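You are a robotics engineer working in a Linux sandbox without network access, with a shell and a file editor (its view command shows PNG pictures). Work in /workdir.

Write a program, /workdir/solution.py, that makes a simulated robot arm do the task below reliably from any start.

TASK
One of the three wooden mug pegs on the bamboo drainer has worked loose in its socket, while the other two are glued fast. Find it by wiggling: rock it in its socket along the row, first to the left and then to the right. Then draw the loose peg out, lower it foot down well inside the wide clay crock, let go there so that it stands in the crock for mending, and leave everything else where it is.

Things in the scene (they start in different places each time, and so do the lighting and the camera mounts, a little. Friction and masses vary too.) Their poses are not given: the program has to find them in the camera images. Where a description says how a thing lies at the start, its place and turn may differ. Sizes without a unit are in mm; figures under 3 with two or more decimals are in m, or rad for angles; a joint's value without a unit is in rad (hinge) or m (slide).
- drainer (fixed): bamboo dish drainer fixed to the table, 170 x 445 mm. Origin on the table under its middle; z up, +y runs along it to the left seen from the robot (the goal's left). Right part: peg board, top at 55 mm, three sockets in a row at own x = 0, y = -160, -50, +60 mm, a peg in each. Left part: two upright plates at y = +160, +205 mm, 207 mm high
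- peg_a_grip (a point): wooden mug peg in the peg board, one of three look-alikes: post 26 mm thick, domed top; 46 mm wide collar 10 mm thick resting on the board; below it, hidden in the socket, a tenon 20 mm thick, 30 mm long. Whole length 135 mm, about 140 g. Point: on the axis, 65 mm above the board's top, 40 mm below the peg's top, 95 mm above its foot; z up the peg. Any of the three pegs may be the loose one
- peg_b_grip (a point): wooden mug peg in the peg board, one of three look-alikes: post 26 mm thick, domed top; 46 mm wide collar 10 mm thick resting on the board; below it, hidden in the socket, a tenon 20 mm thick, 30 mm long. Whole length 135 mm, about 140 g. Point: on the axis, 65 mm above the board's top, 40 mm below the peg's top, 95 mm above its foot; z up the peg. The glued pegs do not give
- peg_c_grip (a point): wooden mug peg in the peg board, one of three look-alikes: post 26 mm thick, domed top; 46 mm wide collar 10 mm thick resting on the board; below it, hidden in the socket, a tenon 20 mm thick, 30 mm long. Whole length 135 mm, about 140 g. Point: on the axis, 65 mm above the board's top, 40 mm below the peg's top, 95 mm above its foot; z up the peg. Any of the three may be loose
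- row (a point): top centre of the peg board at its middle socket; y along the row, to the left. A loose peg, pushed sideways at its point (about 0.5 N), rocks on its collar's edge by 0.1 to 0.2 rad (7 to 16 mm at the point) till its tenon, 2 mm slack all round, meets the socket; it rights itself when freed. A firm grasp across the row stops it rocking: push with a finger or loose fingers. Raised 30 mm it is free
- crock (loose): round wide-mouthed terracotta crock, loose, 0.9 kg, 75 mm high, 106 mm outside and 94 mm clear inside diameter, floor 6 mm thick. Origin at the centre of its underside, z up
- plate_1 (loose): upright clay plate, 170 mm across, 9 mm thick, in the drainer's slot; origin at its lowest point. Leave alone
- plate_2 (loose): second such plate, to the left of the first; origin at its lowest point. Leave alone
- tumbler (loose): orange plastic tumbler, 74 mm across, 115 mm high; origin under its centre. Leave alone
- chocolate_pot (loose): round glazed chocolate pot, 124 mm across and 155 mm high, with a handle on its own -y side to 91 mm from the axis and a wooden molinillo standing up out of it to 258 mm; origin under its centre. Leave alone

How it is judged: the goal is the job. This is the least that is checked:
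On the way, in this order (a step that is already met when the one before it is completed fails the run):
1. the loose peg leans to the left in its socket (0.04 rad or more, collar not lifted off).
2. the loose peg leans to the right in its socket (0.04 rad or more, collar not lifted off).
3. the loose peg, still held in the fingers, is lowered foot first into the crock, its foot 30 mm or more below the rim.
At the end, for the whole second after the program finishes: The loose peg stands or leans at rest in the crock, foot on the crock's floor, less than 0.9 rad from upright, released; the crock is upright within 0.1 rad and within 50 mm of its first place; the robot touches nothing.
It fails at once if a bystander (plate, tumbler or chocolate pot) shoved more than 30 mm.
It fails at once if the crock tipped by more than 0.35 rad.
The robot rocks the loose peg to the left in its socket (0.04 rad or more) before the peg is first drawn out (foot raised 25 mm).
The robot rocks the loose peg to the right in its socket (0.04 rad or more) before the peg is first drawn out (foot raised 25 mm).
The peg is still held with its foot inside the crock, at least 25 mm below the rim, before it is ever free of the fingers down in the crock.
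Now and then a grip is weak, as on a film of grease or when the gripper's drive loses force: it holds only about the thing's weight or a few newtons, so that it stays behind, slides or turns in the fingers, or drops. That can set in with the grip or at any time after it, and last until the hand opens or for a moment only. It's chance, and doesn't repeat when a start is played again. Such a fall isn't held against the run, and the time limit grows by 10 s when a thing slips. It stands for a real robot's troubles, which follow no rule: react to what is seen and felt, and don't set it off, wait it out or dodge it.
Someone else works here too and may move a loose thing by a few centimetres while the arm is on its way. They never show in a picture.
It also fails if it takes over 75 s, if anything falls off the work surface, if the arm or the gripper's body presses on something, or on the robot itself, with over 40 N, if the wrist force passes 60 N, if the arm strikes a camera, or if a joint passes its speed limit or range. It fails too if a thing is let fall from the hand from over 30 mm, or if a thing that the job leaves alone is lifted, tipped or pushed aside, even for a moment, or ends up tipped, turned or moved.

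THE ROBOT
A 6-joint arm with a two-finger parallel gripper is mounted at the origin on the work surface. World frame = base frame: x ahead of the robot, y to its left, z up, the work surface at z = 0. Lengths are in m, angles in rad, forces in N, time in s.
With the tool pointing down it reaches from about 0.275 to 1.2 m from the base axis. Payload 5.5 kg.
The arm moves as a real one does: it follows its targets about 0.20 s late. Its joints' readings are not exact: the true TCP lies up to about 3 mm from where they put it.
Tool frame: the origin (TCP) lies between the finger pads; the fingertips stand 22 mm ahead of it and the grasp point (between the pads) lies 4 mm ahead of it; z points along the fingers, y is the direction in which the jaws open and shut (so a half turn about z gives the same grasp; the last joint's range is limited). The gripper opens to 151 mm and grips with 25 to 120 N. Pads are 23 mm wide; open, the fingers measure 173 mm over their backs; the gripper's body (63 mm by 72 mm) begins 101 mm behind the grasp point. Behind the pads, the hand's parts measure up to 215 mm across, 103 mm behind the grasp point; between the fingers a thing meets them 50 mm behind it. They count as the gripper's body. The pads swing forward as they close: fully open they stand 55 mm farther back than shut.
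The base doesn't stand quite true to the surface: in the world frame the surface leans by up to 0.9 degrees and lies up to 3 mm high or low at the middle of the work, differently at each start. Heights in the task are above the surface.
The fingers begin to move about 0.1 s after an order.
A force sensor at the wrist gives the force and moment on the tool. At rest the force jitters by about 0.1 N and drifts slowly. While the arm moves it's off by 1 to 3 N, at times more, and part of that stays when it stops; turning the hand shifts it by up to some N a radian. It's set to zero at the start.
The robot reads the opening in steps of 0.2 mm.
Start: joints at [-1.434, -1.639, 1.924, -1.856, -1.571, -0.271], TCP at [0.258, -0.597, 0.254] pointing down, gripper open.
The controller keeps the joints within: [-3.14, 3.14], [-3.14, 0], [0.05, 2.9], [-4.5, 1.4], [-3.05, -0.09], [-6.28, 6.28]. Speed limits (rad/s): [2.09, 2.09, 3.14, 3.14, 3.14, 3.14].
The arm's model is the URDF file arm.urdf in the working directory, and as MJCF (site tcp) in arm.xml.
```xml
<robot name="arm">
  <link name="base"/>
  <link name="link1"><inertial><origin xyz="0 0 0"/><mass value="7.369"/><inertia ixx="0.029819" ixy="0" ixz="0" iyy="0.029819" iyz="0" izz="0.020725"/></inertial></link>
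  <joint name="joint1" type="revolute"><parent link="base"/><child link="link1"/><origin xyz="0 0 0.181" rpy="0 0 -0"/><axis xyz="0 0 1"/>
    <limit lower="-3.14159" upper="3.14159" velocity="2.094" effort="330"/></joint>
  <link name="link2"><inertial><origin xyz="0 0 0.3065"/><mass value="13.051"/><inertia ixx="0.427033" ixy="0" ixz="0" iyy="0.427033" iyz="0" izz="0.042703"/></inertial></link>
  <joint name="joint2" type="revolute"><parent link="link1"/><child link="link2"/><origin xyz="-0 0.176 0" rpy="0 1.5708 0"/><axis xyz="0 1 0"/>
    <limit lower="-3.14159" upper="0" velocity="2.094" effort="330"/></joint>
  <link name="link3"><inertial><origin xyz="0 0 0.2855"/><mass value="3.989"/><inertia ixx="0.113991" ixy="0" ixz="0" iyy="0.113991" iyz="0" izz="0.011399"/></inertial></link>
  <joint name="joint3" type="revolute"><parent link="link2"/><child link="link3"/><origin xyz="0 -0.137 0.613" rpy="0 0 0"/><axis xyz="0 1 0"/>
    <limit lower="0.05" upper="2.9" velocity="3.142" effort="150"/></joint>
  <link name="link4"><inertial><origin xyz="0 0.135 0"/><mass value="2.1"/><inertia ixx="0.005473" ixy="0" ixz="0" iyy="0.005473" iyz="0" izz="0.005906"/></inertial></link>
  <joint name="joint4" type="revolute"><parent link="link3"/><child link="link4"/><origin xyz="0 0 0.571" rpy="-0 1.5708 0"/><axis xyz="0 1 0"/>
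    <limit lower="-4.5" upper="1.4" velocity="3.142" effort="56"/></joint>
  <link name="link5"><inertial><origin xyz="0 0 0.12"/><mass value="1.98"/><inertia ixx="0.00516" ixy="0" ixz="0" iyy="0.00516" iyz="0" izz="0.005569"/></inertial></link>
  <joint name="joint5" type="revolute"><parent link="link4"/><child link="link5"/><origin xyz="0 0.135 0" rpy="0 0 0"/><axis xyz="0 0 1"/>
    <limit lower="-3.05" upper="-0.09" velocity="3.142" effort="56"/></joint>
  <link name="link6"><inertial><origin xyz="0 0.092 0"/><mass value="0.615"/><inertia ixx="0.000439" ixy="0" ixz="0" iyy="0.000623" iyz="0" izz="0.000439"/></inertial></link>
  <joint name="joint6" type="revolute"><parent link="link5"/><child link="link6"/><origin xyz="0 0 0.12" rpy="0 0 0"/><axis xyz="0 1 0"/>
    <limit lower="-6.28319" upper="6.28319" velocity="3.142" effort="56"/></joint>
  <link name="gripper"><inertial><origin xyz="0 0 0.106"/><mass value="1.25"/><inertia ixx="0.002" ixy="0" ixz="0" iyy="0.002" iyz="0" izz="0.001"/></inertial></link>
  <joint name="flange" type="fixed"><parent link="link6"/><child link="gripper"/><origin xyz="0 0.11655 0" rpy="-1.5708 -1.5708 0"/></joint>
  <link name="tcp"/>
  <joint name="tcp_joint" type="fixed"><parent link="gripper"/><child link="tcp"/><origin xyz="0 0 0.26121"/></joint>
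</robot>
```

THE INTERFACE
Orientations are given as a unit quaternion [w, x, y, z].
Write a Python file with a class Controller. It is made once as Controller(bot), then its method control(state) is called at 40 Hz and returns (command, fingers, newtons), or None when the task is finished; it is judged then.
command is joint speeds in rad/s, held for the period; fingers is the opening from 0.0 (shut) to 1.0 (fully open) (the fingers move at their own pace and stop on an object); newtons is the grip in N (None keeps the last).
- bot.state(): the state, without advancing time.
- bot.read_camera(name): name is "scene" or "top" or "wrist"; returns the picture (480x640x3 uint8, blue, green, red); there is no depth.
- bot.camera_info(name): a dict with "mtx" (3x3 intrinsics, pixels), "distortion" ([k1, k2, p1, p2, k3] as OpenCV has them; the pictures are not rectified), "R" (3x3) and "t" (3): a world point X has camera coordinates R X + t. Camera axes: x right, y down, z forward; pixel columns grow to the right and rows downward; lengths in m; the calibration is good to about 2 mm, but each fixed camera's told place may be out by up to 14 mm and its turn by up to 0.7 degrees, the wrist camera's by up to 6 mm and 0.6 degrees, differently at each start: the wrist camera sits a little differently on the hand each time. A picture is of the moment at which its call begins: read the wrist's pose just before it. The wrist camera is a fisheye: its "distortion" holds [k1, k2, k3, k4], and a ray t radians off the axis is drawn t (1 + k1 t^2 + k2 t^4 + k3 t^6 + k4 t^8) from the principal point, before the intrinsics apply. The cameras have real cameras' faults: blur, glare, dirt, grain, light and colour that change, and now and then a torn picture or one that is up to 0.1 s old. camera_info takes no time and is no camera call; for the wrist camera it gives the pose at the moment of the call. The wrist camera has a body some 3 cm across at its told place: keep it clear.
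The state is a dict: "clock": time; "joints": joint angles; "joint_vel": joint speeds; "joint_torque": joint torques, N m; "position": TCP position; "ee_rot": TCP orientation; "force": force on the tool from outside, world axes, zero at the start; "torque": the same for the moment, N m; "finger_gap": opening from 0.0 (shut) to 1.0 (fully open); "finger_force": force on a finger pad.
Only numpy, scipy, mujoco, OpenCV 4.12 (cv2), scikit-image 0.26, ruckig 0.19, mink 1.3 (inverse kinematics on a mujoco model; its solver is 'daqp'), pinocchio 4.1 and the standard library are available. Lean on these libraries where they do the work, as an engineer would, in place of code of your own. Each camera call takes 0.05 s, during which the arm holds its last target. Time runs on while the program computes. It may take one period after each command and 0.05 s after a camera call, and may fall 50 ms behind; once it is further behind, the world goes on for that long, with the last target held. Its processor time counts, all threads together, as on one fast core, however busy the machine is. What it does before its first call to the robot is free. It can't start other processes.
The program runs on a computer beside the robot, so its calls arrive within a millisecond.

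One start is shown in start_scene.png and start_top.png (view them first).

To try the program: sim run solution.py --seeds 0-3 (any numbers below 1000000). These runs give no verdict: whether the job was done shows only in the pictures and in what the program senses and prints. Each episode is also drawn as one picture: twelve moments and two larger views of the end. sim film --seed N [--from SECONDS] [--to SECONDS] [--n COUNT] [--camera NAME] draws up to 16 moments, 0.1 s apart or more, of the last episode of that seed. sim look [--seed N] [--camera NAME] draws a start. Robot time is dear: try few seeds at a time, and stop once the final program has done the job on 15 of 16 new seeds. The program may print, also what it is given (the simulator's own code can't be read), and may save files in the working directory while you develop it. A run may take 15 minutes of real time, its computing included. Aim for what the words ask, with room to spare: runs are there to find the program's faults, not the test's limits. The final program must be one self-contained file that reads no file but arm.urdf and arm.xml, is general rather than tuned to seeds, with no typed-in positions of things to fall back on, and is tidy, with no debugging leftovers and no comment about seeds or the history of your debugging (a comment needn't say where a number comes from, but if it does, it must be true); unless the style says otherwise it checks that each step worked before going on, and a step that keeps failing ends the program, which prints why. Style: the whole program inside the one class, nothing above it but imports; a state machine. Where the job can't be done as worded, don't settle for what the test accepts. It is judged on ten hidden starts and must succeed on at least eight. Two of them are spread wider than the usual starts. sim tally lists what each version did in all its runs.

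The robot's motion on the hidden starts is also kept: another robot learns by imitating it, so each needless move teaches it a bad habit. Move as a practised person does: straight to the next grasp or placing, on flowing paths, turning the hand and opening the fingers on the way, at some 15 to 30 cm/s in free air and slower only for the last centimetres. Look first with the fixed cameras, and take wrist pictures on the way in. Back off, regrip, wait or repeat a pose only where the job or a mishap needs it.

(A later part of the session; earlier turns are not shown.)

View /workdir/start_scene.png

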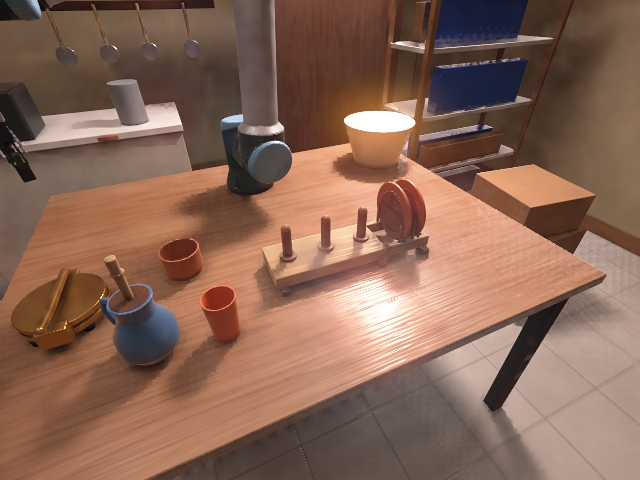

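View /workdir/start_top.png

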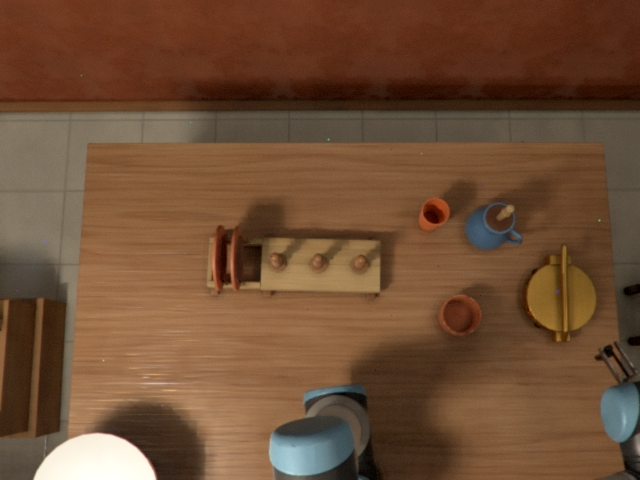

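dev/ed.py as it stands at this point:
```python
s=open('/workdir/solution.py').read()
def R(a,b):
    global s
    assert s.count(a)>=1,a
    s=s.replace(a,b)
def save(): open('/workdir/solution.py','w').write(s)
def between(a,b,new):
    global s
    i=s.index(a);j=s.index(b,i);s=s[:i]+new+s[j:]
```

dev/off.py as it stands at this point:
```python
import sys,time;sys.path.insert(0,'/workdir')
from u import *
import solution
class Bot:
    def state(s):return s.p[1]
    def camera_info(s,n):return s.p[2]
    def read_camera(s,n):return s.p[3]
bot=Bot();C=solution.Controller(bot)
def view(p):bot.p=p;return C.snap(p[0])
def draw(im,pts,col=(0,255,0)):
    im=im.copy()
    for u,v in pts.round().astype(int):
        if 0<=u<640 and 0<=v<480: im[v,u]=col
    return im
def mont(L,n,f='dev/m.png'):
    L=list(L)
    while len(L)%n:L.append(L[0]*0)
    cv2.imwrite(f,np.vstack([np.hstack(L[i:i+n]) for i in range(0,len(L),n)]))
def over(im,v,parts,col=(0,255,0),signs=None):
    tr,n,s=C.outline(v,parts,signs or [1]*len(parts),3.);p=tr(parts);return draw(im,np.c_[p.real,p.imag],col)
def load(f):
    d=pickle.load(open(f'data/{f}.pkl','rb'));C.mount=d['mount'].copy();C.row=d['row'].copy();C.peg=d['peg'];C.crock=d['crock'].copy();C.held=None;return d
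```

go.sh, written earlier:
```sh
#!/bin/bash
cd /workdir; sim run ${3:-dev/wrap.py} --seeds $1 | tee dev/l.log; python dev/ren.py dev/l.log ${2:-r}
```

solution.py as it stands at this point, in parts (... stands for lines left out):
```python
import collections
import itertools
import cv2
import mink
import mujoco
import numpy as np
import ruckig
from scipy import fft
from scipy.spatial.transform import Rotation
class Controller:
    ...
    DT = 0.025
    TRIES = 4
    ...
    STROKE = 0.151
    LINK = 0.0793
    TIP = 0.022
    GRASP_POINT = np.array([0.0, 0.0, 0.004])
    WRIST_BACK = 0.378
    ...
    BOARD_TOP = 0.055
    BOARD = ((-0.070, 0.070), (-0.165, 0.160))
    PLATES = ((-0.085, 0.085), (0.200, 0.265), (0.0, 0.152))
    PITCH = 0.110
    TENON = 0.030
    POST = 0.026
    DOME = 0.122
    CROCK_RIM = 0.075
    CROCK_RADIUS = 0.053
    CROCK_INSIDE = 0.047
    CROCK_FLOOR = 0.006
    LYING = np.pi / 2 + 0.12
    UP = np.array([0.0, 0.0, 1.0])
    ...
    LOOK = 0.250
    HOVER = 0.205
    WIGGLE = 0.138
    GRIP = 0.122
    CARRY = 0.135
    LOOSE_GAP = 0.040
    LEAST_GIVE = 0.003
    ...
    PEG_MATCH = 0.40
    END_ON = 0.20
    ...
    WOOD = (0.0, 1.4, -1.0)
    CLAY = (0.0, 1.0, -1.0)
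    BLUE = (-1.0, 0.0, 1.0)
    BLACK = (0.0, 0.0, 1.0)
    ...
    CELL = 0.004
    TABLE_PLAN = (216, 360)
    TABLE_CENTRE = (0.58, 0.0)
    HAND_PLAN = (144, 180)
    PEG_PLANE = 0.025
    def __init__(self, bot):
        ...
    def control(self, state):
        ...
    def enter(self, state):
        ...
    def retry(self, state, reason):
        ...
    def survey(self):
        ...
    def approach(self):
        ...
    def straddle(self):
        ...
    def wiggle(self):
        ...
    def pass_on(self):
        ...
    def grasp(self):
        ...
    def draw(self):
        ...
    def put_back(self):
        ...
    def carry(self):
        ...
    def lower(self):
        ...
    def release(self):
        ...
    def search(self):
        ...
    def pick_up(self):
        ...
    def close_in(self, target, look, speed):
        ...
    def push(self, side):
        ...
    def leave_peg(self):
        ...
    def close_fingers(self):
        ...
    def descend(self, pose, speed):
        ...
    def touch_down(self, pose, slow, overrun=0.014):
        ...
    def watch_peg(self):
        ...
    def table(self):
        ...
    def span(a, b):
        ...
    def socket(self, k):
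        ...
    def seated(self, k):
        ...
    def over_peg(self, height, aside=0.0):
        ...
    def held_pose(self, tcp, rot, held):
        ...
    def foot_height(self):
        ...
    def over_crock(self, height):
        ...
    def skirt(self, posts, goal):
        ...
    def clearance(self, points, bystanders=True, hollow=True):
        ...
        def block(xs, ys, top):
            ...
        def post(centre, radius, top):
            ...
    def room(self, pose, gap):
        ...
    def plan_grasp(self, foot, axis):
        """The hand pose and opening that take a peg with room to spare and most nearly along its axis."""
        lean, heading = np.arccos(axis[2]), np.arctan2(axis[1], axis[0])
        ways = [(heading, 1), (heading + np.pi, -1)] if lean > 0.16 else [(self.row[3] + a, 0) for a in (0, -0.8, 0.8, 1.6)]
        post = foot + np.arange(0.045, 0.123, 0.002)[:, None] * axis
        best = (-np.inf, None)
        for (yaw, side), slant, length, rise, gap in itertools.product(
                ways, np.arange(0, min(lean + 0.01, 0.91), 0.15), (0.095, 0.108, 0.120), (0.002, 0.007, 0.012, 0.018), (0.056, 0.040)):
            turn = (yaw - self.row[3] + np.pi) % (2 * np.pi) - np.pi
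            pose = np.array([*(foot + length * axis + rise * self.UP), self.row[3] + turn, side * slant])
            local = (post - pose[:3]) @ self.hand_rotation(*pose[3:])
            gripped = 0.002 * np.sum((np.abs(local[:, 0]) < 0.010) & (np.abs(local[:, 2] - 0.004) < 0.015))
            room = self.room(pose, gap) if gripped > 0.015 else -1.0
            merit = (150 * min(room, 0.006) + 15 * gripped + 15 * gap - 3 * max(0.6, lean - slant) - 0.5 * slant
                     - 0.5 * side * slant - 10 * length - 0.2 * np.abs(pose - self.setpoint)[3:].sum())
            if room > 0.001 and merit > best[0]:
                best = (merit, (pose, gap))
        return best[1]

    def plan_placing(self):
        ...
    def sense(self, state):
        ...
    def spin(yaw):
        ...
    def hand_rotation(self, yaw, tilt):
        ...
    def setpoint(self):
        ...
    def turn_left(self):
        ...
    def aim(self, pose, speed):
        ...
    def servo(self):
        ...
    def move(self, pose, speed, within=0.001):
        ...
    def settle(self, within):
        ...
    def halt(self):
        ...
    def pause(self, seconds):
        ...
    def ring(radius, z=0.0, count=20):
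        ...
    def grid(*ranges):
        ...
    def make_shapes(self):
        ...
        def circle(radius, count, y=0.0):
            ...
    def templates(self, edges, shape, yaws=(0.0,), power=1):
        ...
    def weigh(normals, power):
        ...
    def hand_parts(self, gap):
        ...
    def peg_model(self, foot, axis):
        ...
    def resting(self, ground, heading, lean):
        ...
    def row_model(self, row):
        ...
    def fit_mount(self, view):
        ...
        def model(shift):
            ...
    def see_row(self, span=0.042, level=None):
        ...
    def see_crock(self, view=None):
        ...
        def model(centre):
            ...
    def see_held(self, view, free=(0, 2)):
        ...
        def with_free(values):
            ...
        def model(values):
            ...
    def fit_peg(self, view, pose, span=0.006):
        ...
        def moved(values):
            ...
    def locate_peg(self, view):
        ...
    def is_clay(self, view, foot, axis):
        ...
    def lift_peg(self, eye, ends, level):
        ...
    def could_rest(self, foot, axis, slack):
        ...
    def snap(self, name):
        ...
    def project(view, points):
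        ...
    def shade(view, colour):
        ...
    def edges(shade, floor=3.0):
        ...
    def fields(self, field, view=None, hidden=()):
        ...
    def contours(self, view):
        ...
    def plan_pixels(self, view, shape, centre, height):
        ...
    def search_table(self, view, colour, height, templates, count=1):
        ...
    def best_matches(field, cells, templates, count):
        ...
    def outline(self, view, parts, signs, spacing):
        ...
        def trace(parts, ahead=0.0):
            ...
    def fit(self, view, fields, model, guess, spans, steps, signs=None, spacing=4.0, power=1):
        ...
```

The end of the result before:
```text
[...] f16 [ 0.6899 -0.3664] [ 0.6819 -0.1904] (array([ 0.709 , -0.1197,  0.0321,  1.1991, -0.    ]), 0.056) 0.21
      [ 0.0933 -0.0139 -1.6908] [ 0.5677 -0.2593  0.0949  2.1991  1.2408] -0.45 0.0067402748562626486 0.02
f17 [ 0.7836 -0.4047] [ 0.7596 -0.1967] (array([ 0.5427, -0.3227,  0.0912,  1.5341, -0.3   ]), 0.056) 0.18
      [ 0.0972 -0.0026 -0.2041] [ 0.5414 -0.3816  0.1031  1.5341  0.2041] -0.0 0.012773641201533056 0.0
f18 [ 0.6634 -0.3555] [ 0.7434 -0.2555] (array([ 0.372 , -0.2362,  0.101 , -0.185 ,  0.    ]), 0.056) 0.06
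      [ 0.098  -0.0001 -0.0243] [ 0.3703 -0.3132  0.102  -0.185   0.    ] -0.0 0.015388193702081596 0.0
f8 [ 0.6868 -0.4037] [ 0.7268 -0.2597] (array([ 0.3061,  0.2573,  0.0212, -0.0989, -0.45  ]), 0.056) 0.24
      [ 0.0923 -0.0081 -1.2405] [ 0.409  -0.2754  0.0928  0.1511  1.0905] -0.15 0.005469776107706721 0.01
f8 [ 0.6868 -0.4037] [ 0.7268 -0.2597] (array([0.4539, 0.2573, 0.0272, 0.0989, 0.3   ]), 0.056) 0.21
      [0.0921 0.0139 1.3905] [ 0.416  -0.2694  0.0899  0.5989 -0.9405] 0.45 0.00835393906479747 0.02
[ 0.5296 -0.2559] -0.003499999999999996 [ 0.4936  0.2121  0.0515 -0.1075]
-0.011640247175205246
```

```bash
cd /workdir/dev; python - <<'E'
from ed import R,save,between
R("(0.095, 0.108, 0.120), (0.002, 0.007, 0.012, 0.018), (0.056, 0.040)):","(0.080, 0.095, 0.108, 0.120),\n                (0.002, 0.007, 0.012, 0.018), (0.056, 0.038)):")
R("if gripped > 0.015 else -1.0","if gripped > 0.015 and local[-1, 2] > -0.030 else -1.0")
R("- 10 * length -","- 15 * abs(length - 0.1) -")
save()
E
cd ..; python dev/d2.py | sed -n 3,4p; dev/go.sh 17-22 f dev/drop.py | grep -v -E "row \[|push|drawn|straddle|wiggle|pass_on|survey|approach|printed" | cut -c1-170
```

```text
f7 [ 0.7176 -0.3799] [ 0.6696 -0.2239] (array([ 0.4235, -0.2109,  0.0269, -1.2746,  0.    ]), 0.038) 0.56
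      [0.079  0.0079 1.6906] [ 0.5398 -0.2536  0.0784  0.2254 -1.2406] 0.45 -0.007592107560846224 0.07
seed 17: ran (39.6 s, 1.8 s of it while the program computed)
  peaks (forces smoothed over 0.04 s; joint_speed as a share of its limit): {'wrist_N': 12.72, 'joint_speed': 0.54}
      >12.97 grasp
        14.07 held [0.0935 0.004  0.    ] 0.3 pad 29.4
      >14.07 draw
        14.57 held [0.0837 0.004  0.03  ] 0.44 pad 29.9
      >14.57 carry
    INJECT at [ 0.5468 -0.0367  0.214 ] 0.5906375593452998
    16.3 s: the peg slipped out of the fingers.
      >16.27 search
        17.77 crock True [ 0.5433 -0.384 ] 0.74
        17.77 locate (np.float64(0.48961497894621414), (array([ 0.4825, -0.4089,  0.0015]), array([0.7407, 0.3609, 0.5667])))
        18.08 crock True [ 0.5423 -0.3832] 0.74
        18.08 locate (np.float64(0.5197790209007128), (array([ 0.4766, -0.4103,  0.0015]), array([0.8006, 0.3389, 0.4941])))
        18.39 crock True [ 0.5425 -0.3832] 0.74
        18.39 locate (np.float64(0.533763176766014), (array([ 0.4795, -0.4065,  0.0075]), array([0.7653, 0.3596, 0.5339])))
        plan_grasp (array([ 0.5522, -0.3724,  0.0652,  0.4393,  0.3   ]), 0.038)
      >18.39 pick_up
        fit_peg (np.float64(0.26919019302940567), (array([ 0.4528, -0.4174,  0.0075]), array([0.9357, 0.2029, 0.2885])))
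    20.9 s: the fallen peg is not where it was seen.
      >20.94 search
        22.49 crock True [ 0.5415 -0.382 ] 0.8
        22.49 locate (np.float64(0.4593169854621465), (array([ 0.5444, -0.1499,  0.0245]), array([-0.0075, -0.9928, -0.1197])))
        22.80 crock True [ 0.5413 -0.3817] 0.79
        22.80 locate (np.float64(0.45799195344594096), (array([ 0.5445, -0.1498,  0.0245]), array([ 0.    , -0.9928, -0.1197])))
        plan_grasp (array([ 0.5445, -0.2441,  0.0251,  1.5708, -0.6   ]), 0.056)
      >22.80 pick_up
        fit_peg (np.float64(0.5154516851883824), (array([ 0.5466, -0.1483,  0.0245]), array([-0.015 , -0.9927, -0.1197])))
        plan_grasp (array([ 0.5451, -0.2426,  0.0251,  1.5557, -0.6   ]), 0.056)
        touch False 1.0 mm
        29.97 held [ 0.0921 -0.0086 -1.0959] 0.45 pad 30.0
        plan_placing (np.float64(1.5556888244446578), np.float64(-0.15))
      >29.97 carry
        31.47 held [ 0.0906 -0.0086 -1.1209] 0.44 pad 30.1
        31.47 crock True [ 0.543  -0.3822] 0.38
        31.97 held [ 0.0906 -0.0086 -1.1359] 0.41 pad 30.1
        31.97 crock True [ 0.543  -0.3817] 0.7
      >31.97 lower
        32.84 held [ 0.0903 -0.0086 -1.1909] 0.53 pad 30.1
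        32.84 crock True [ 0.5427 -0.3767] 0.61
        touch True 0.8 mm
      >34.37 release
        fit_peg (np.float64(0.38122720904123997), (array([ 0.5418, -0.3913,  0.0033]), array([ 0.0352, -0.0454,  0.9984])))
      >35.64 search
        37.74 crock True [ 0.5417 -0.382 ] 0.81
        37.74 locate (np.float64(0.7356900400548061), (array([ 0.5413, -0.3826,  0.0075]), array([0.0117, 0.0043, 0.9999])))
        38.05 crock True [ 0.5415 -0.3822] 0.79
        38.05 locate (np.float64(0.7589311326809385), (array([ 0.5419, -0.3817,  0.0075]), array([0.0065, 0.001 , 1.    ])))
    Done: the loose peg is at rest in the crock.
      >38.05 done
    /workdir/data/g15633.pkl
seed 18: ran (29.32 s, 0.9 s of it while the program computed)
  peaks (forces smoothed over 0.04 s; joint_speed as a share of its limit): {'wrist_N': 25.02, 'joint_speed': 0.33}
      >12.12 grasp
        13.20 held [ 0.0935 -0.0033  0.    ] 0.26 pad 29.3
      >13.20 draw
        13.70 held [ 0.0939 -0.0033 -0.04  ] 0.35 pad 29.9
      >13.80 carry
        15.43 held [ 0.0954 -0.0033 -0.045 ] 0.4 pad 30.1
        15.43 crock True [ 0.3707 -0.3196] 0.78
        15.82 held [ 0.095  -0.0033 -0.035 ] 0.45 pad 30.1
        15.82 crock True [ 0.3712 -0.3179] 0.54
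      >15.82 lower
    INJECT at [ 0.3704 -0.302   0.2274] 0.029968474743057194
        16.25 held [ 0.1295 -0.0033 -0.175 ] 0.42 pad 0.0
        16.25 crock True [ 0.3705 -0.3159] 0.69
    16.3 s: the peg slipped out of the fingers.
      >16.32 search
        17.50 crock True [ 0.3707 -0.3171] 0.81
        17.50 locate (np.float64(0.36407980506507776), (array([ 0.3225, -0.2854, -0.001 ]), array([ 0.6228, -0.0689,  0.7794])))
        17.80 crock True [ 0.3707 -0.3164] 0.8
        17.80 locate (np.float64(0.3754674831194366), (array([ 0.3245, -0.2868, -0.001 ]), array([ 0.5789, -0.0551,  0.8135])))
        19.16 crock True [ 0.3725 -0.3156] 0.74
        19.16 locate (np.float64(0.7619406809828659), (array([ 0.373 , -0.3255,  0.005 ]), array([-0.0021, -0.0016,  1.    ])))
        19.47 crock True [ 0.3727 -0.3156] 0.72
        19.47 locate (np.float64(0.7709509469011576), (array([ 0.3735, -0.3254,  0.005 ]), array([-0.0096, -0.009 ,  0.9999])))
        plan_grasp (array([ 0.3726, -0.3262,  0.107 , -0.1875,  0.    ]), 0.056)
      >19.47 pick_up
        fit_peg (np.float64(0.6098964285978999), (array([ 0.37  , -0.3254,  0.005 ]), array([ 0.0279, -0.009 ,  0.9996])))
        plan_grasp (array([ 0.3726, -0.3262,  0.107 , -0.1875,  0.    ]), 0.056)
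        touch False 1.0 mm
        24.02 held [ 0.1009 -0.0001 -0.0056] 0.55 pad 29.9
        plan_placing (np.float64(-0.18749999999999947), np.float64(-0.0))
        24.07 held [ 0.1009 -0.0001 -0.0056] 0.56 pad 29.9
        24.07 crock True [ 0.371  -0.3161] 0.53
      >24.02 carry
        24.15 held [ 0.1009 -0.0001 -0.0056] 0.56 pad 29.9
        24.15 crock True [ 0.3708 -0.3159] 0.53
        24.20 held [ 0.1009 -0.0001 -0.0056] 0.55 pad 29.9
        24.20 crock True [ 0.3713 -0.3159] 0.55
      >24.15 lower
        touch True 104.3 mm
    24.9 s: the peg met the crock's rim.
        24.85 held [ 0.1005 -0.0001 -0.0006] 0.51 pad 29.9
        24.85 crock True [ 0.3713 -0.3159] 0.56
      >24.85 carry
        24.93 held [ 0.1009 -0.0001 -0.0056] 0.52 pad 29.9
        24.93 crock True [ 0.3713 -0.3159] 0.56
      >24.93 lower
        25.32 held [ 0.1009 -0.0001 -0.0106] 0.54 pad 29.9
        25.32 crock True [ 0.3708 -0.3159] 0.57
        touch True 2.2 mm
      >26.77 release
        fit_peg (np.float64(0.6492198942699675), (array([ 0.3699, -0.3158,  0.0022]), array([-0.003 , -0.0055,  1.    ])))
    Done: the left peg was loose and stands in the crock.
      >27.98 done
    /workdir/data/g15634.pkl
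seed 19: ran (29.82 s, 0.99 s of it while the program computed)
  peaks (forces smoothed over 0.04 s; joint_speed as a share of its limit): {'wrist_N': 14.44, 'joint_speed': 0.47}
      >12.89 grasp
        13.99 held [ 0.0934 -0.0015  0.    ] 0.23 pad 29.2
      >13.99 draw
        14.49 held [ 0.0908 -0.0015 -0.03  ] 0.41 pad 29.9
      >14.57 carry
    INJECT at [ 0.4104 -0.1321  0.2211] 0.2625276278742087
        16.94 held [ 0.0976 -0.0015 -0.015 ] 0.46 pad 0.0
        16.94 crock True [ 0.4479 -0.2954] 0.73
    17.2 s: the peg slipped out of the fingers.
      >17.19 search
        18.32 crock True [ 0.4481 -0.2929] 0.77
        18.32 locate (np.float64(0.6304196905460326), (array([ 0.4523, -0.206 ,  0.0205]), array([ 0.9603, -0.2539, -0.1158])))
        18.64 crock True [ 0.4489 -0.2939] 0.76
        18.64 locate (np.float64(0.5758609188062321), (array([ 0.452 , -0.2059,  0.0205]), array([ 0.959 , -0.257 , -0.1197])))
        plan_grasp (array([ 0.5556, -0.2337,  0.0256, -0.2618,  0.15  ]), 0.056)
      >18.64 pick_up
        fit_peg (np.float64(0.6649853906313598), (array([ 0.4487, -0.2056,  0.0205]), array([ 0.959 , -0.257 , -0.1197])))
        plan_grasp (array([ 0.5522, -0.2333,  0.0256, -0.2618,  0.15  ]), 0.056)
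        touch False 1.0 mm
        24.84 held [0.1066 0.0141 1.5461] 0.38 pad 30.1
        plan_placing (np.float64(-0.011799387799149352), np.float64(0.45))
      >24.84 carry
        25.97 held [0.1063 0.0141 1.5411] 0.33 pad 30.1
        25.97 crock False [ 0.4489 -0.2939] 0.06
        26.44 held [0.1063 0.0141 1.5561] 0.35 pad 30.1
        26.44 crock False [ 0.4489 -0.2939] 0.05
        26.82 held [0.1059 0.0141 1.5711] 0.37 pad 30.2
        26.82 crock False [ 0.4489 -0.2939] 0.03
        26.94 held [0.1063 0.0141 1.5661] 0.33 pad 30.2
        26.94 crock False [ 0.4489 -0.2939] 0.04
        27.02 held [0.1063 0.0141 1.5611] 0.34 pad 30.2
        27.02 crock False [ 0.4489 -0.2939] 0.05
        27.09 held [0.1063 0.0141 1.5661] 0.35 pad 30.2
        27.09 crock False [ 0.4489 -0.2939] 0.05
    27.2 s: the wrist camera cannot make out the crock.
        27.17 held [0.1063 0.0141 1.5611] 0.35 pad 30.2
        27.17 crock False [ 0.4489 -0.2939] 0.05
        27.24 held [0.1063 0.0141 1.5661] 0.36 pad 30.2
        27.24 crock False [ 0.4489 -0.2939] 0.05
        27.32 held [0.1063 0.0141 1.5611] 0.36 pad 30.2
        27.32 crock False [ 0.4489 -0.2939] 0.05
        27.39 held [0.1059 0.0141 1.5661] 0.37 pad 30.2
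        27.39 crock False [ 0.4489 -0.2939] 0.04
        27.47 held [0.1063 0.0141 1.5611] 0.36 pad 30.2
        27.47 crock False [ 0.4489 -0.2939] 0.05
        27.54 held [0.1063 0.0141 1.5611] 0.36 pad 30.2
        27.54 crock False [ 0.4489 -0.2939] 0.05
    27.6 s: the wrist camera cannot make out the crock.
        27.62 held [0.1063 0.0141 1.5611] 0.36 pad 30.2
        27.62 crock False [ 0.4489 -0.2939] 0.05
        27.69 held [0.1063 0.0141 1.5661] 0.36 pad 30.2
        27.69 crock False [ 0.4489 -0.2939] 0.05
        27.77 held [0.1063 0.0141 1.5611] 0.36 pad 30.2
        27.77 crock False [ 0.4489 -0.2939] 0.04
        27.84 held [0.1063 0.0141 1.5611] 0.36 pad 30.2
        27.84 crock False [ 0.4489 -0.2939] 0.05
        27.92 held [0.1063 0.0141 1.5611] 0.36 pad 30.2
        27.92 crock False [ 0.4489 -0.2939] 0.04
        27.99 held [0.1063 0.0141 1.5611] 0.36 pad 30.2
        27.99 crock False [ 0.4489 -0.2939] 0.05
    28.1 s: the wrist camera cannot make out the crock.
        28.07 held [0.1063 0.0141 1.5661] 0.36 pad 30.2
        28.07 crock False [ 0.4489 -0.2939] 0.05
        28.14 held [0.1063 0.0141 1.5611] 0.36 pad 30.2
        28.14 crock False [ 0.4489 -0.2939] 0.04
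        28.22 held [0.1063 0.0141 1.5661] 0.36 pad 30.2
        28.22 crock False [ 0.4489 -0.2939] 0.03
        28.29 held [0.1063 0.0141 1.5611] 0.36 pad 30.2
        28.29 crock False [ 0.4489 -0.2939] 0.05
        28.37 held [0.1063 0.0141 1.5611] 0.36 pad 30.2
        28.37 crock False [ 0.4489 -0.2939] 0.04
        28.44 held [0.1063 0.0141 1.5611] 0.36 pad 30.2
        28.44 crock False [ 0.4489 -0.2939] 0.05
    Giving up after 4 tries: the wrist camera cannot make out the crock.
      >28.52 done
    /workdir/data/g15637.pkl
seed 20: ran (24.6 s, 0.62 s of it while the program computed)
  peaks (forces smoothed over 0.04 s; joint_speed as a share of its limit): {'wrist_N': 56.39, 'joint_speed': 0.4}
      >9.74 grasp
        10.82 held [ 0.0936 -0.0011  0.    ] 0.33 pad 29.5
      >10.82 draw
        11.32 held [ 0.0918 -0.0011 -0.015 ] 0.43 pad 29.6
      >11.39 carry
        12.59 held [ 0.0918 -0.0011 -0.02  ] 0.42 pad 26.2
        12.59 crock True [ 0.3885 -0.2762] 0.42
    INJECT at [ 0.4255 -0.2045  0.2196] 0.21870681295427807
        12.97 held [ 0.1248 -0.0011 -0.005 ] 0.52 pad 0.0
        12.97 crock True [ 0.3885 -0.275 ] 0.49
        13.02 held [ 0.1559 -0.0011 -0.045 ] 0.57 pad 0.0
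        13.02 crock True [ 0.3875 -0.2747] 0.59
      >12.97 lower
    13.3 s: the peg slipped out of the fingers.
      >13.27 search
        14.39 crock True [ 0.3872 -0.2695] 0.62
        14.39 locate (np.float64(0.728380180535407), (array([ 0.3907, -0.2628,  0.003 ]), array([-0.3241, -0.4354,  0.8399])))
        14.71 crock True [ 0.3875 -0.27  ] 0.61
        14.71 locate (np.float64(0.7494421755673407), (array([ 0.3916, -0.2628,  0.003 ]), array([-0.3341, -0.4382,  0.8345])))
        plan_grasp (array([ 0.3556, -0.3101,  0.0951,  0.9193, -0.    ]), 0.056)
      >14.71 pick_up
        fit_peg (np.float64(0.7577059151756735), (array([ 0.3941, -0.2662,  0.003 ]), array([-0.3551, -0.4544,  0.817 ])))
        plan_grasp (array([ 0.3558, -0.3153,  0.0932,  0.9074, -0.15  ]), 0.056)
        touch False 0.9 mm
        19.40 held [ 0.1105  0.0005 -0.4867] 0.56 pad 29.8
        plan_placing (np.float64(0.9073749231882049), np.float64(-0.0))
      >19.40 carry
        19.75 held [ 0.1105  0.0005 -0.4867] 0.55 pad 29.8
        19.75 crock True [ 0.3925 -0.2745] 0.61
        20.23 held [ 0.1105  0.0005 -0.4767] 0.45 pad 29.7
        20.23 crock True [ 0.39   -0.2767] 0.54
        20.27 held [ 0.1105  0.0005 -0.4767] 0.44 pad 29.7
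        20.27 crock True [ 0.3892 -0.2772] 0.56
      >20.23 lower
        touch True 1.8 mm
      >22.12 release
        fit_peg (np.float64(0.5880009106531578), (array([ 0.3828, -0.2819, -0.0002]), array([0.0377, 0.0822, 0.9959])))
    Done: the middle peg was loose and stands in the crock.
      >23.25 done
    /workdir/data/g15638.pkl
seed 21: stopped at 75.00 s: out of time (75.0 s, 0.76 s of it while the program computed)
  peaks (forces smoothed over 0.04 s; joint_speed as a share of its limit): {'wrist_N': 16.04, 'joint_speed': 0.53}
      >9.56 grasp
        10.68 held [ 0.0935 -0.002   0.    ] 0.34 pad 29.3
      >10.68 draw
        11.18 held [ 0.0957 -0.002   0.01  ] 0.42 pad 29.8
      >11.28 carry
        12.66 held [ 0.0961 -0.002   0.01  ] 0.49 pad 29.8
        12.66 crock True [ 0.5017 -0.3685] 0.71
    INJECT at [ 0.4701 -0.2824  0.2342] 0.2438402353743907
        13.06 held [ 0.134 -0.002 -0.105] 0.3 pad 0.0
        13.06 crock True [ 0.502  -0.3685] 0.6
        13.11 held [ 0.1178 -0.002  -0.18  ] 0.25 pad 0.0
        13.11 crock True [ 0.501 -0.366] 0.69
      >13.06 lower
    13.2 s: the peg slipped out of the fingers.
      >13.18 search
        14.06 crock True [ 0.5002 -0.3658] 0.66
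        14.06 locate (np.float64(0.644169930369254), (array([ 0.4899, -0.3472,  0.013 ]), array([ 0.3107, -0.5547,  0.7718])))
        14.47 crock True [ 0.5003 -0.3665] 0.65
        14.47 locate (np.float64(0.6240818027526213), (array([ 0.49  , -0.3442,  0.013 ]), array([ 0.3055, -0.5878,  0.7491])))
        plan_grasp (array([ 0.523 , -0.4077,  0.1059, -1.0915,  0.    ]), 0.038)
      >14.47 pick_up
        fit_peg (np.float64(0.3783464686154998), (array([ 0.4875, -0.3533,  0.013 ]), array([ 0.3499, -0.4351,  0.8296])))
        plan_grasp (array([ 0.5207, -0.3947,  0.1098, -0.8936,  0.    ]), 0.056)
        touch False 1.0 mm
        19.26 held [0.0841 0.0078 0.6124] 0.25 pad 29.6
        plan_placing (np.float64(-0.8936210050614402), np.float64(0.0))
      >19.26 carry
        19.58 held [0.0935 0.0078 0.7324] 0.27 pad 29.6
        19.58 crock True [ 0.503  -0.3653] 0.45
        20.21 held [0.0999 0.0078 0.9224] 0.26 pad 29.6
        20.21 crock False [ 0.503  -0.3653] 0.18
        20.66 held [0.1021 0.0078 1.1474] 0.23 pad 29.6
        20.66 crock False [ 0.503  -0.3653] 0.1
        21.26 held [0.1021 0.0078 1.1474] 0.18 pad 29.7
        21.26 crock False [ 0.503  -0.3653] 0.06
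        21.33 held [0.1021 0.0078 1.1474] 0.19 pad 29.7
        21.33 crock False [ 0.503  -0.3653] 0.07
        21.41 held [0.0976 0.0078 0.8524] 0.3 pad 29.7
        21.41 crock False [ 0.503  -0.3653] 0.07
    21.5 s: the wrist camera cannot make out the crock.
        21.48 held [0.0954 0.0078 0.7874] 0.31 pad 29.7
        21.48 crock False [ 0.503  -0.3653] 0.09
        21.98 held [0.0935 0.0078 0.7324] 0.3 pad 29.8
        21.98 crock False [ 0.503  -0.3653] 0.08
        22.23 held [0.0875 0.0078 0.6324] 0.23 pad 29.8
        22.23 crock False [ 0.503  -0.3653] 0.1
        22.63 held [0.0973 0.0078 0.8674] 0.23 pad 29.8
        22.63 crock False [ 0.503  -0.3653] 0.1
        23.26 held [0.1025 0.0078 1.1724] 0.24 pad 29.6
        23.26 crock False [ 0.503  -0.3653] 0.08
        24.03 held [0.1025 0.0078 1.1724] 0.19 pad 29.6
        24.03 crock False [ 0.503  -0.3653] 0.06
    24.1 s: the wrist camera cannot make out the crock.
        24.11 held [0.1025 0.0078 1.1724] 0.19 pad 29.6
        24.11 crock False [ 0.503  -0.3653] 0.06
        24.18 held [0.0988 0.0078 0.9074] 0.29 pad 29.6
        24.18 crock False [ 0.503  -0.3653] 0.07
        24.76 held [0.0943 0.0078 0.7624] 0.31 pad 29.8
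        24.76 crock False [ 0.503  -0.3653] 0.08
        25.23 held [0.086  0.0078 0.6174] 0.25 pad 29.8
        25.23 crock False [ 0.503  -0.3653] 0.1
        25.78 held [0.1014 0.0078 0.9474] 0.21 pad 29.8
        25.78 crock False [ 0.503  -0.3653] 0.09
        26.51 held [0.1029 0.0078 1.2324] 0.2 pad 29.6
        26.51 crock False [ 0.503  -0.3653] 0.08
    26.6 s: the wrist camera cannot make out the crock.
        26.58 held [0.1055 0.0078 1.4874] 0.22 pad 29.6
        26.58 crock False [ 0.503  -0.3653] 0.12
        27.36 held [0.1033 0.0078 1.6474] 0.22 pad 29.7
        27.36 crock False [ 0.503  -0.3653] 0.07
        27.76 held [0.1033 0.0078 1.6474] 0.2 pad 29.8
        27.76 crock False [ 0.503  -0.3653] 0.06
seed 22: ran (30.15 s, 1.07 s of it while the program computed)
  peaks (forces smoothed over 0.04 s; joint_speed as a share of its limit): {'wrist_N': 27.61, 'joint_speed': 0.5}
      >9.49 grasp
        10.59 held [ 0.0935 -0.0016  0.    ] 0.38 pad 29.4
      >10.59 draw
        11.09 held [ 0.0912 -0.0016  0.    ] 0.41 pad 29.8
      >11.17 carry
    INJECT at [ 0.5531 -0.1019  0.1975] 0.7761917307145836
    12.1 s: the peg slipped out of the fingers.
      >12.12 search
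        13.62 crock True [ 0.578  -0.3078] 0.69
        13.62 locate (np.float64(0.3915196958911431), (array([ 0.3808, -0.1665,  0.021 ]), array([ 0.2827, -0.9517, -0.1195])))
        13.93 crock True [ 0.5782 -0.308 ] 0.69
        13.93 locate (np.float64(0.40435758090146884), (array([ 0.3808, -0.1664,  0.021 ]), array([ 0.2827, -0.9517, -0.1195])))
        14.26 crock True [ 0.5782 -0.3077] 0.69
        14.26 locate (np.float64(0.3932702253694317), (array([ 0.3806, -0.1665,  0.021 ]), array([ 0.2898, -0.9496, -0.1195])))
        15.48 crock True [ 0.5762 -0.3062] 0.43
        15.48 locate (np.float64(0.612262189936461), (array([ 0.3827, -0.1636,  0.021 ]), array([ 0.2814, -0.9522, -0.119 ])))
        15.79 crock True [ 0.577  -0.3062] 0.41
        15.79 locate (np.float64(0.6369144507323746), (array([ 0.3828, -0.1639,  0.021 ]), array([ 0.2827, -0.9517, -0.1195])))
        plan_grasp (array([ 0.4096, -0.2543,  0.0216,  1.8595, -0.75  ]), 0.056)
      >15.79 pick_up
        fit_peg (np.float64(0.46645432891048144), (array([ 0.3819, -0.1621,  0.021 ]), array([ 0.2899, -0.9496, -0.1195])))
        plan_grasp (array([ 0.4095, -0.2523,  0.0216,  1.8671, -0.75  ]), 0.056)
        touch False 1.0 mm
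        22.70 held [ 0.0897 -0.0097 -1.0058] 0.52 pad 29.9
        plan_placing (np.float64(2.1170549702923163), np.float64(-0.0))
      >22.70 carry
        24.45 held [ 0.0916 -0.0097 -0.9708] 0.46 pad 30.0
        24.45 crock True [ 0.5782 -0.3065] 0.58
        24.90 held [ 0.0904 -0.0097 -0.9958] 0.53 pad 30.0
        24.90 crock True [ 0.5835 -0.3155] 0.81
        25.32 held [ 0.0901 -0.0097 -1.0008] 0.63 pad 30.0
        25.32 crock True [ 0.5772 -0.3137] 0.41
        25.40 held [ 0.0901 -0.0097 -1.0008] 0.6 pad 30.0
        25.40 crock True [ 0.5775 -0.313 ] 0.36
      >25.40 lower
        26.30 held [ 0.0897 -0.0097 -1.0258] 0.62 pad 30.0
        26.30 crock True [ 0.5767 -0.3105] 0.65
        touch True 5.5 mm
      >27.55 release
        fit_peg (np.float64(0.5463487395303142), (array([ 0.5768, -0.3146,  0.0045]), array([0.0074, 0.0599, 0.9982])))
    Done: the middle peg was loose and stands in the crock.
      >28.80 done
    /workdir/data/g20496.pkl
6 run
```

```bash
cd /workdir; cat > dev/d3.py <<'E'
from off import *
d=load('f20');F=np.array([np.linalg.norm(l[0]['force']) for l in d['log']]);i=F.argmax()
for st,p,name in d['log'][i-22:i+8]: print('%.3f'%st['clock'],name,p[:3].round(4),st['position'].round(4),(st['force']).round(1),round(st['finger_gap']*151,1),round(st['finger_force'],2))
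E
python dev/d3.py; sim film --seed 21 --from 16 --to 22 --n 12 --camera wrist
```

```text
18.225 pick_up [ 0.3558 -0.3153  0.0942] [ 0.3558 -0.3153  0.0981] [-0.1 -0.5  0.3] 55.9 0.0
18.250 pick_up [ 0.3558 -0.3153  0.0938] [ 0.3558 -0.3153  0.0977] [-0.1 -0.4  0.5] 55.9 0.0
18.275 pick_up [ 0.3558 -0.3153  0.0934] [ 0.3558 -0.3153  0.0972] [-0.1 -0.8  0.2] 55.9 0.0
18.300 pick_up [ 0.3558 -0.3153  0.0932] [ 0.3558 -0.3153  0.0968] [ 0.  -0.8  0.2] 55.9 0.0
18.325 pick_up [ 0.3558 -0.3153  0.0932] [ 0.3558 -0.3153  0.0963] [-0.2 -0.7  0.2] 55.9 0.0
18.350 pick_up [ 0.3558 -0.3153  0.0932] [ 0.3558 -0.3153  0.0959] [-0.1 -0.4  0. ] 55.9 0.0
18.375 pick_up [ 0.3558 -0.3153  0.0932] [ 0.3558 -0.3153  0.0954] [-0.2 -0.3 -0.1] 55.9 0.0
18.400 pick_up [ 0.3558 -0.3153  0.0932] [ 0.3558 -0.3153  0.095 ] [-0.3 -0.5 -0.2] 55.9 0.0
18.425 pick_up [ 0.3558 -0.3153  0.0932] [ 0.3558 -0.3153  0.0946] [-0.4 -0.7 -0. ] 55.9 0.0
18.450 pick_up [ 0.3558 -0.3153  0.0932] [ 0.3558 -0.3153  0.0943] [-0.3 -0.6 -0. ] 55.9 0.0
18.475 pick_up [ 0.3558 -0.3153  0.0932] [ 0.3558 -0.3153  0.0941] [-0.2 -0.7  0.1] 55.9 0.0
18.500 pick_up [ 0.3558 -0.3153  0.0932] [ 0.3558 -0.3153  0.0939] [-0.3 -0.7  0.1] 55.9 0.0
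18.525 pick_up [ 0.3558 -0.3153  0.0932] [ 0.3558 -0.3152  0.0937] [-0.1 -0.7 -0. ] 55.9 0.0
18.550 pick_up [ 0.3558 -0.3153  0.0932] [ 0.3558 -0.3153  0.0936] [-0.1 -0.4  0.2] 55.9 0.0
18.575 pick_up [ 0.3558 -0.3153  0.0932] [ 0.3558 -0.3153  0.0935] [-0.2 -0.4  0.1] 55.9 0.0
18.600 pick_up [ 0.3558 -0.3153  0.0932] [ 0.3558 -0.3153  0.0935] [-0.  -0.5  0. ] 53.4 0.0
18.625 pick_up [ 0.3558 -0.3153  0.0932] [ 0.3558 -0.3153  0.0934] [-0.1 -0.5  0.2] 49.6 0.06
18.650 pick_up [ 0.3558 -0.3153  0.0932] [ 0.3559 -0.3154  0.0935] [ 4.4 -4.8  7.9] 45.7 4.53
18.675 pick_up [ 0.3558 -0.3153  0.0932] [ 0.3562 -0.316   0.0939] [ 5.5 -5.8 13.1] 41.8 6.64
18.700 pick_up [ 0.3558 -0.3153  0.0932] [ 0.3565 -0.3165  0.0943] [ 1.2 -4.7 22.6] 38.0 11.73
18.725 pick_up [ 0.3558 -0.3153  0.0932] [ 0.3566 -0.317   0.0947] [-2.2 -2.7 30.8] 34.1 16.21
18.750 pick_up [ 0.3558 -0.3153  0.0933] [ 0.3566 -0.3174  0.0951] [-8.  1. 42.] 30.1 29.24
18.775 pick_up [ 0.3558 -0.3153  0.0935] [ 0.3564 -0.3177  0.0955] [-25.    6.1  58.5] 26.5 38.56
18.800 pick_up [ 0.3558 -0.3153  0.0941] [ 0.3562 -0.3178  0.0956] [-19.7   7.7  57.7] 25.5 37.17
18.825 pick_up [ 0.3558 -0.3153  0.0952] [ 0.356  -0.3178  0.0957] [-21.7   7.3  53.8] 25.1 44.22
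18.850 pick_up [ 0.3558 -0.3153  0.0969] [ 0.3559 -0.3178  0.0957] [-20.8   7.   52.6] 25.1 43.95
18.875 pick_up [ 0.3558 -0.3153  0.0991] [ 0.3559 -0.3177  0.0957] [-13.4   1.9  45.2] 25.1 48.28
18.900 pick_up [ 0.3558 -0.3153  0.102 ] [ 0.3562 -0.3177  0.0958] [-11.3   3.8  40.8] 24.9 49.63
18.925 pick_up [ 0.3558 -0.3153  0.1053] [ 0.3562 -0.3176  0.096 ] [-9.9  2.6 33.7] 24.9 47.38
18.950 pick_up [ 0.3558 -0.3153  0.1091] [ 0.3562 -0.3173  0.0962] [-6.1 -0.3 21.9] 24.9 43.17
picture: /workdir/pics/part_0_21.png
```

View /workdir/pics/part_0_21.png

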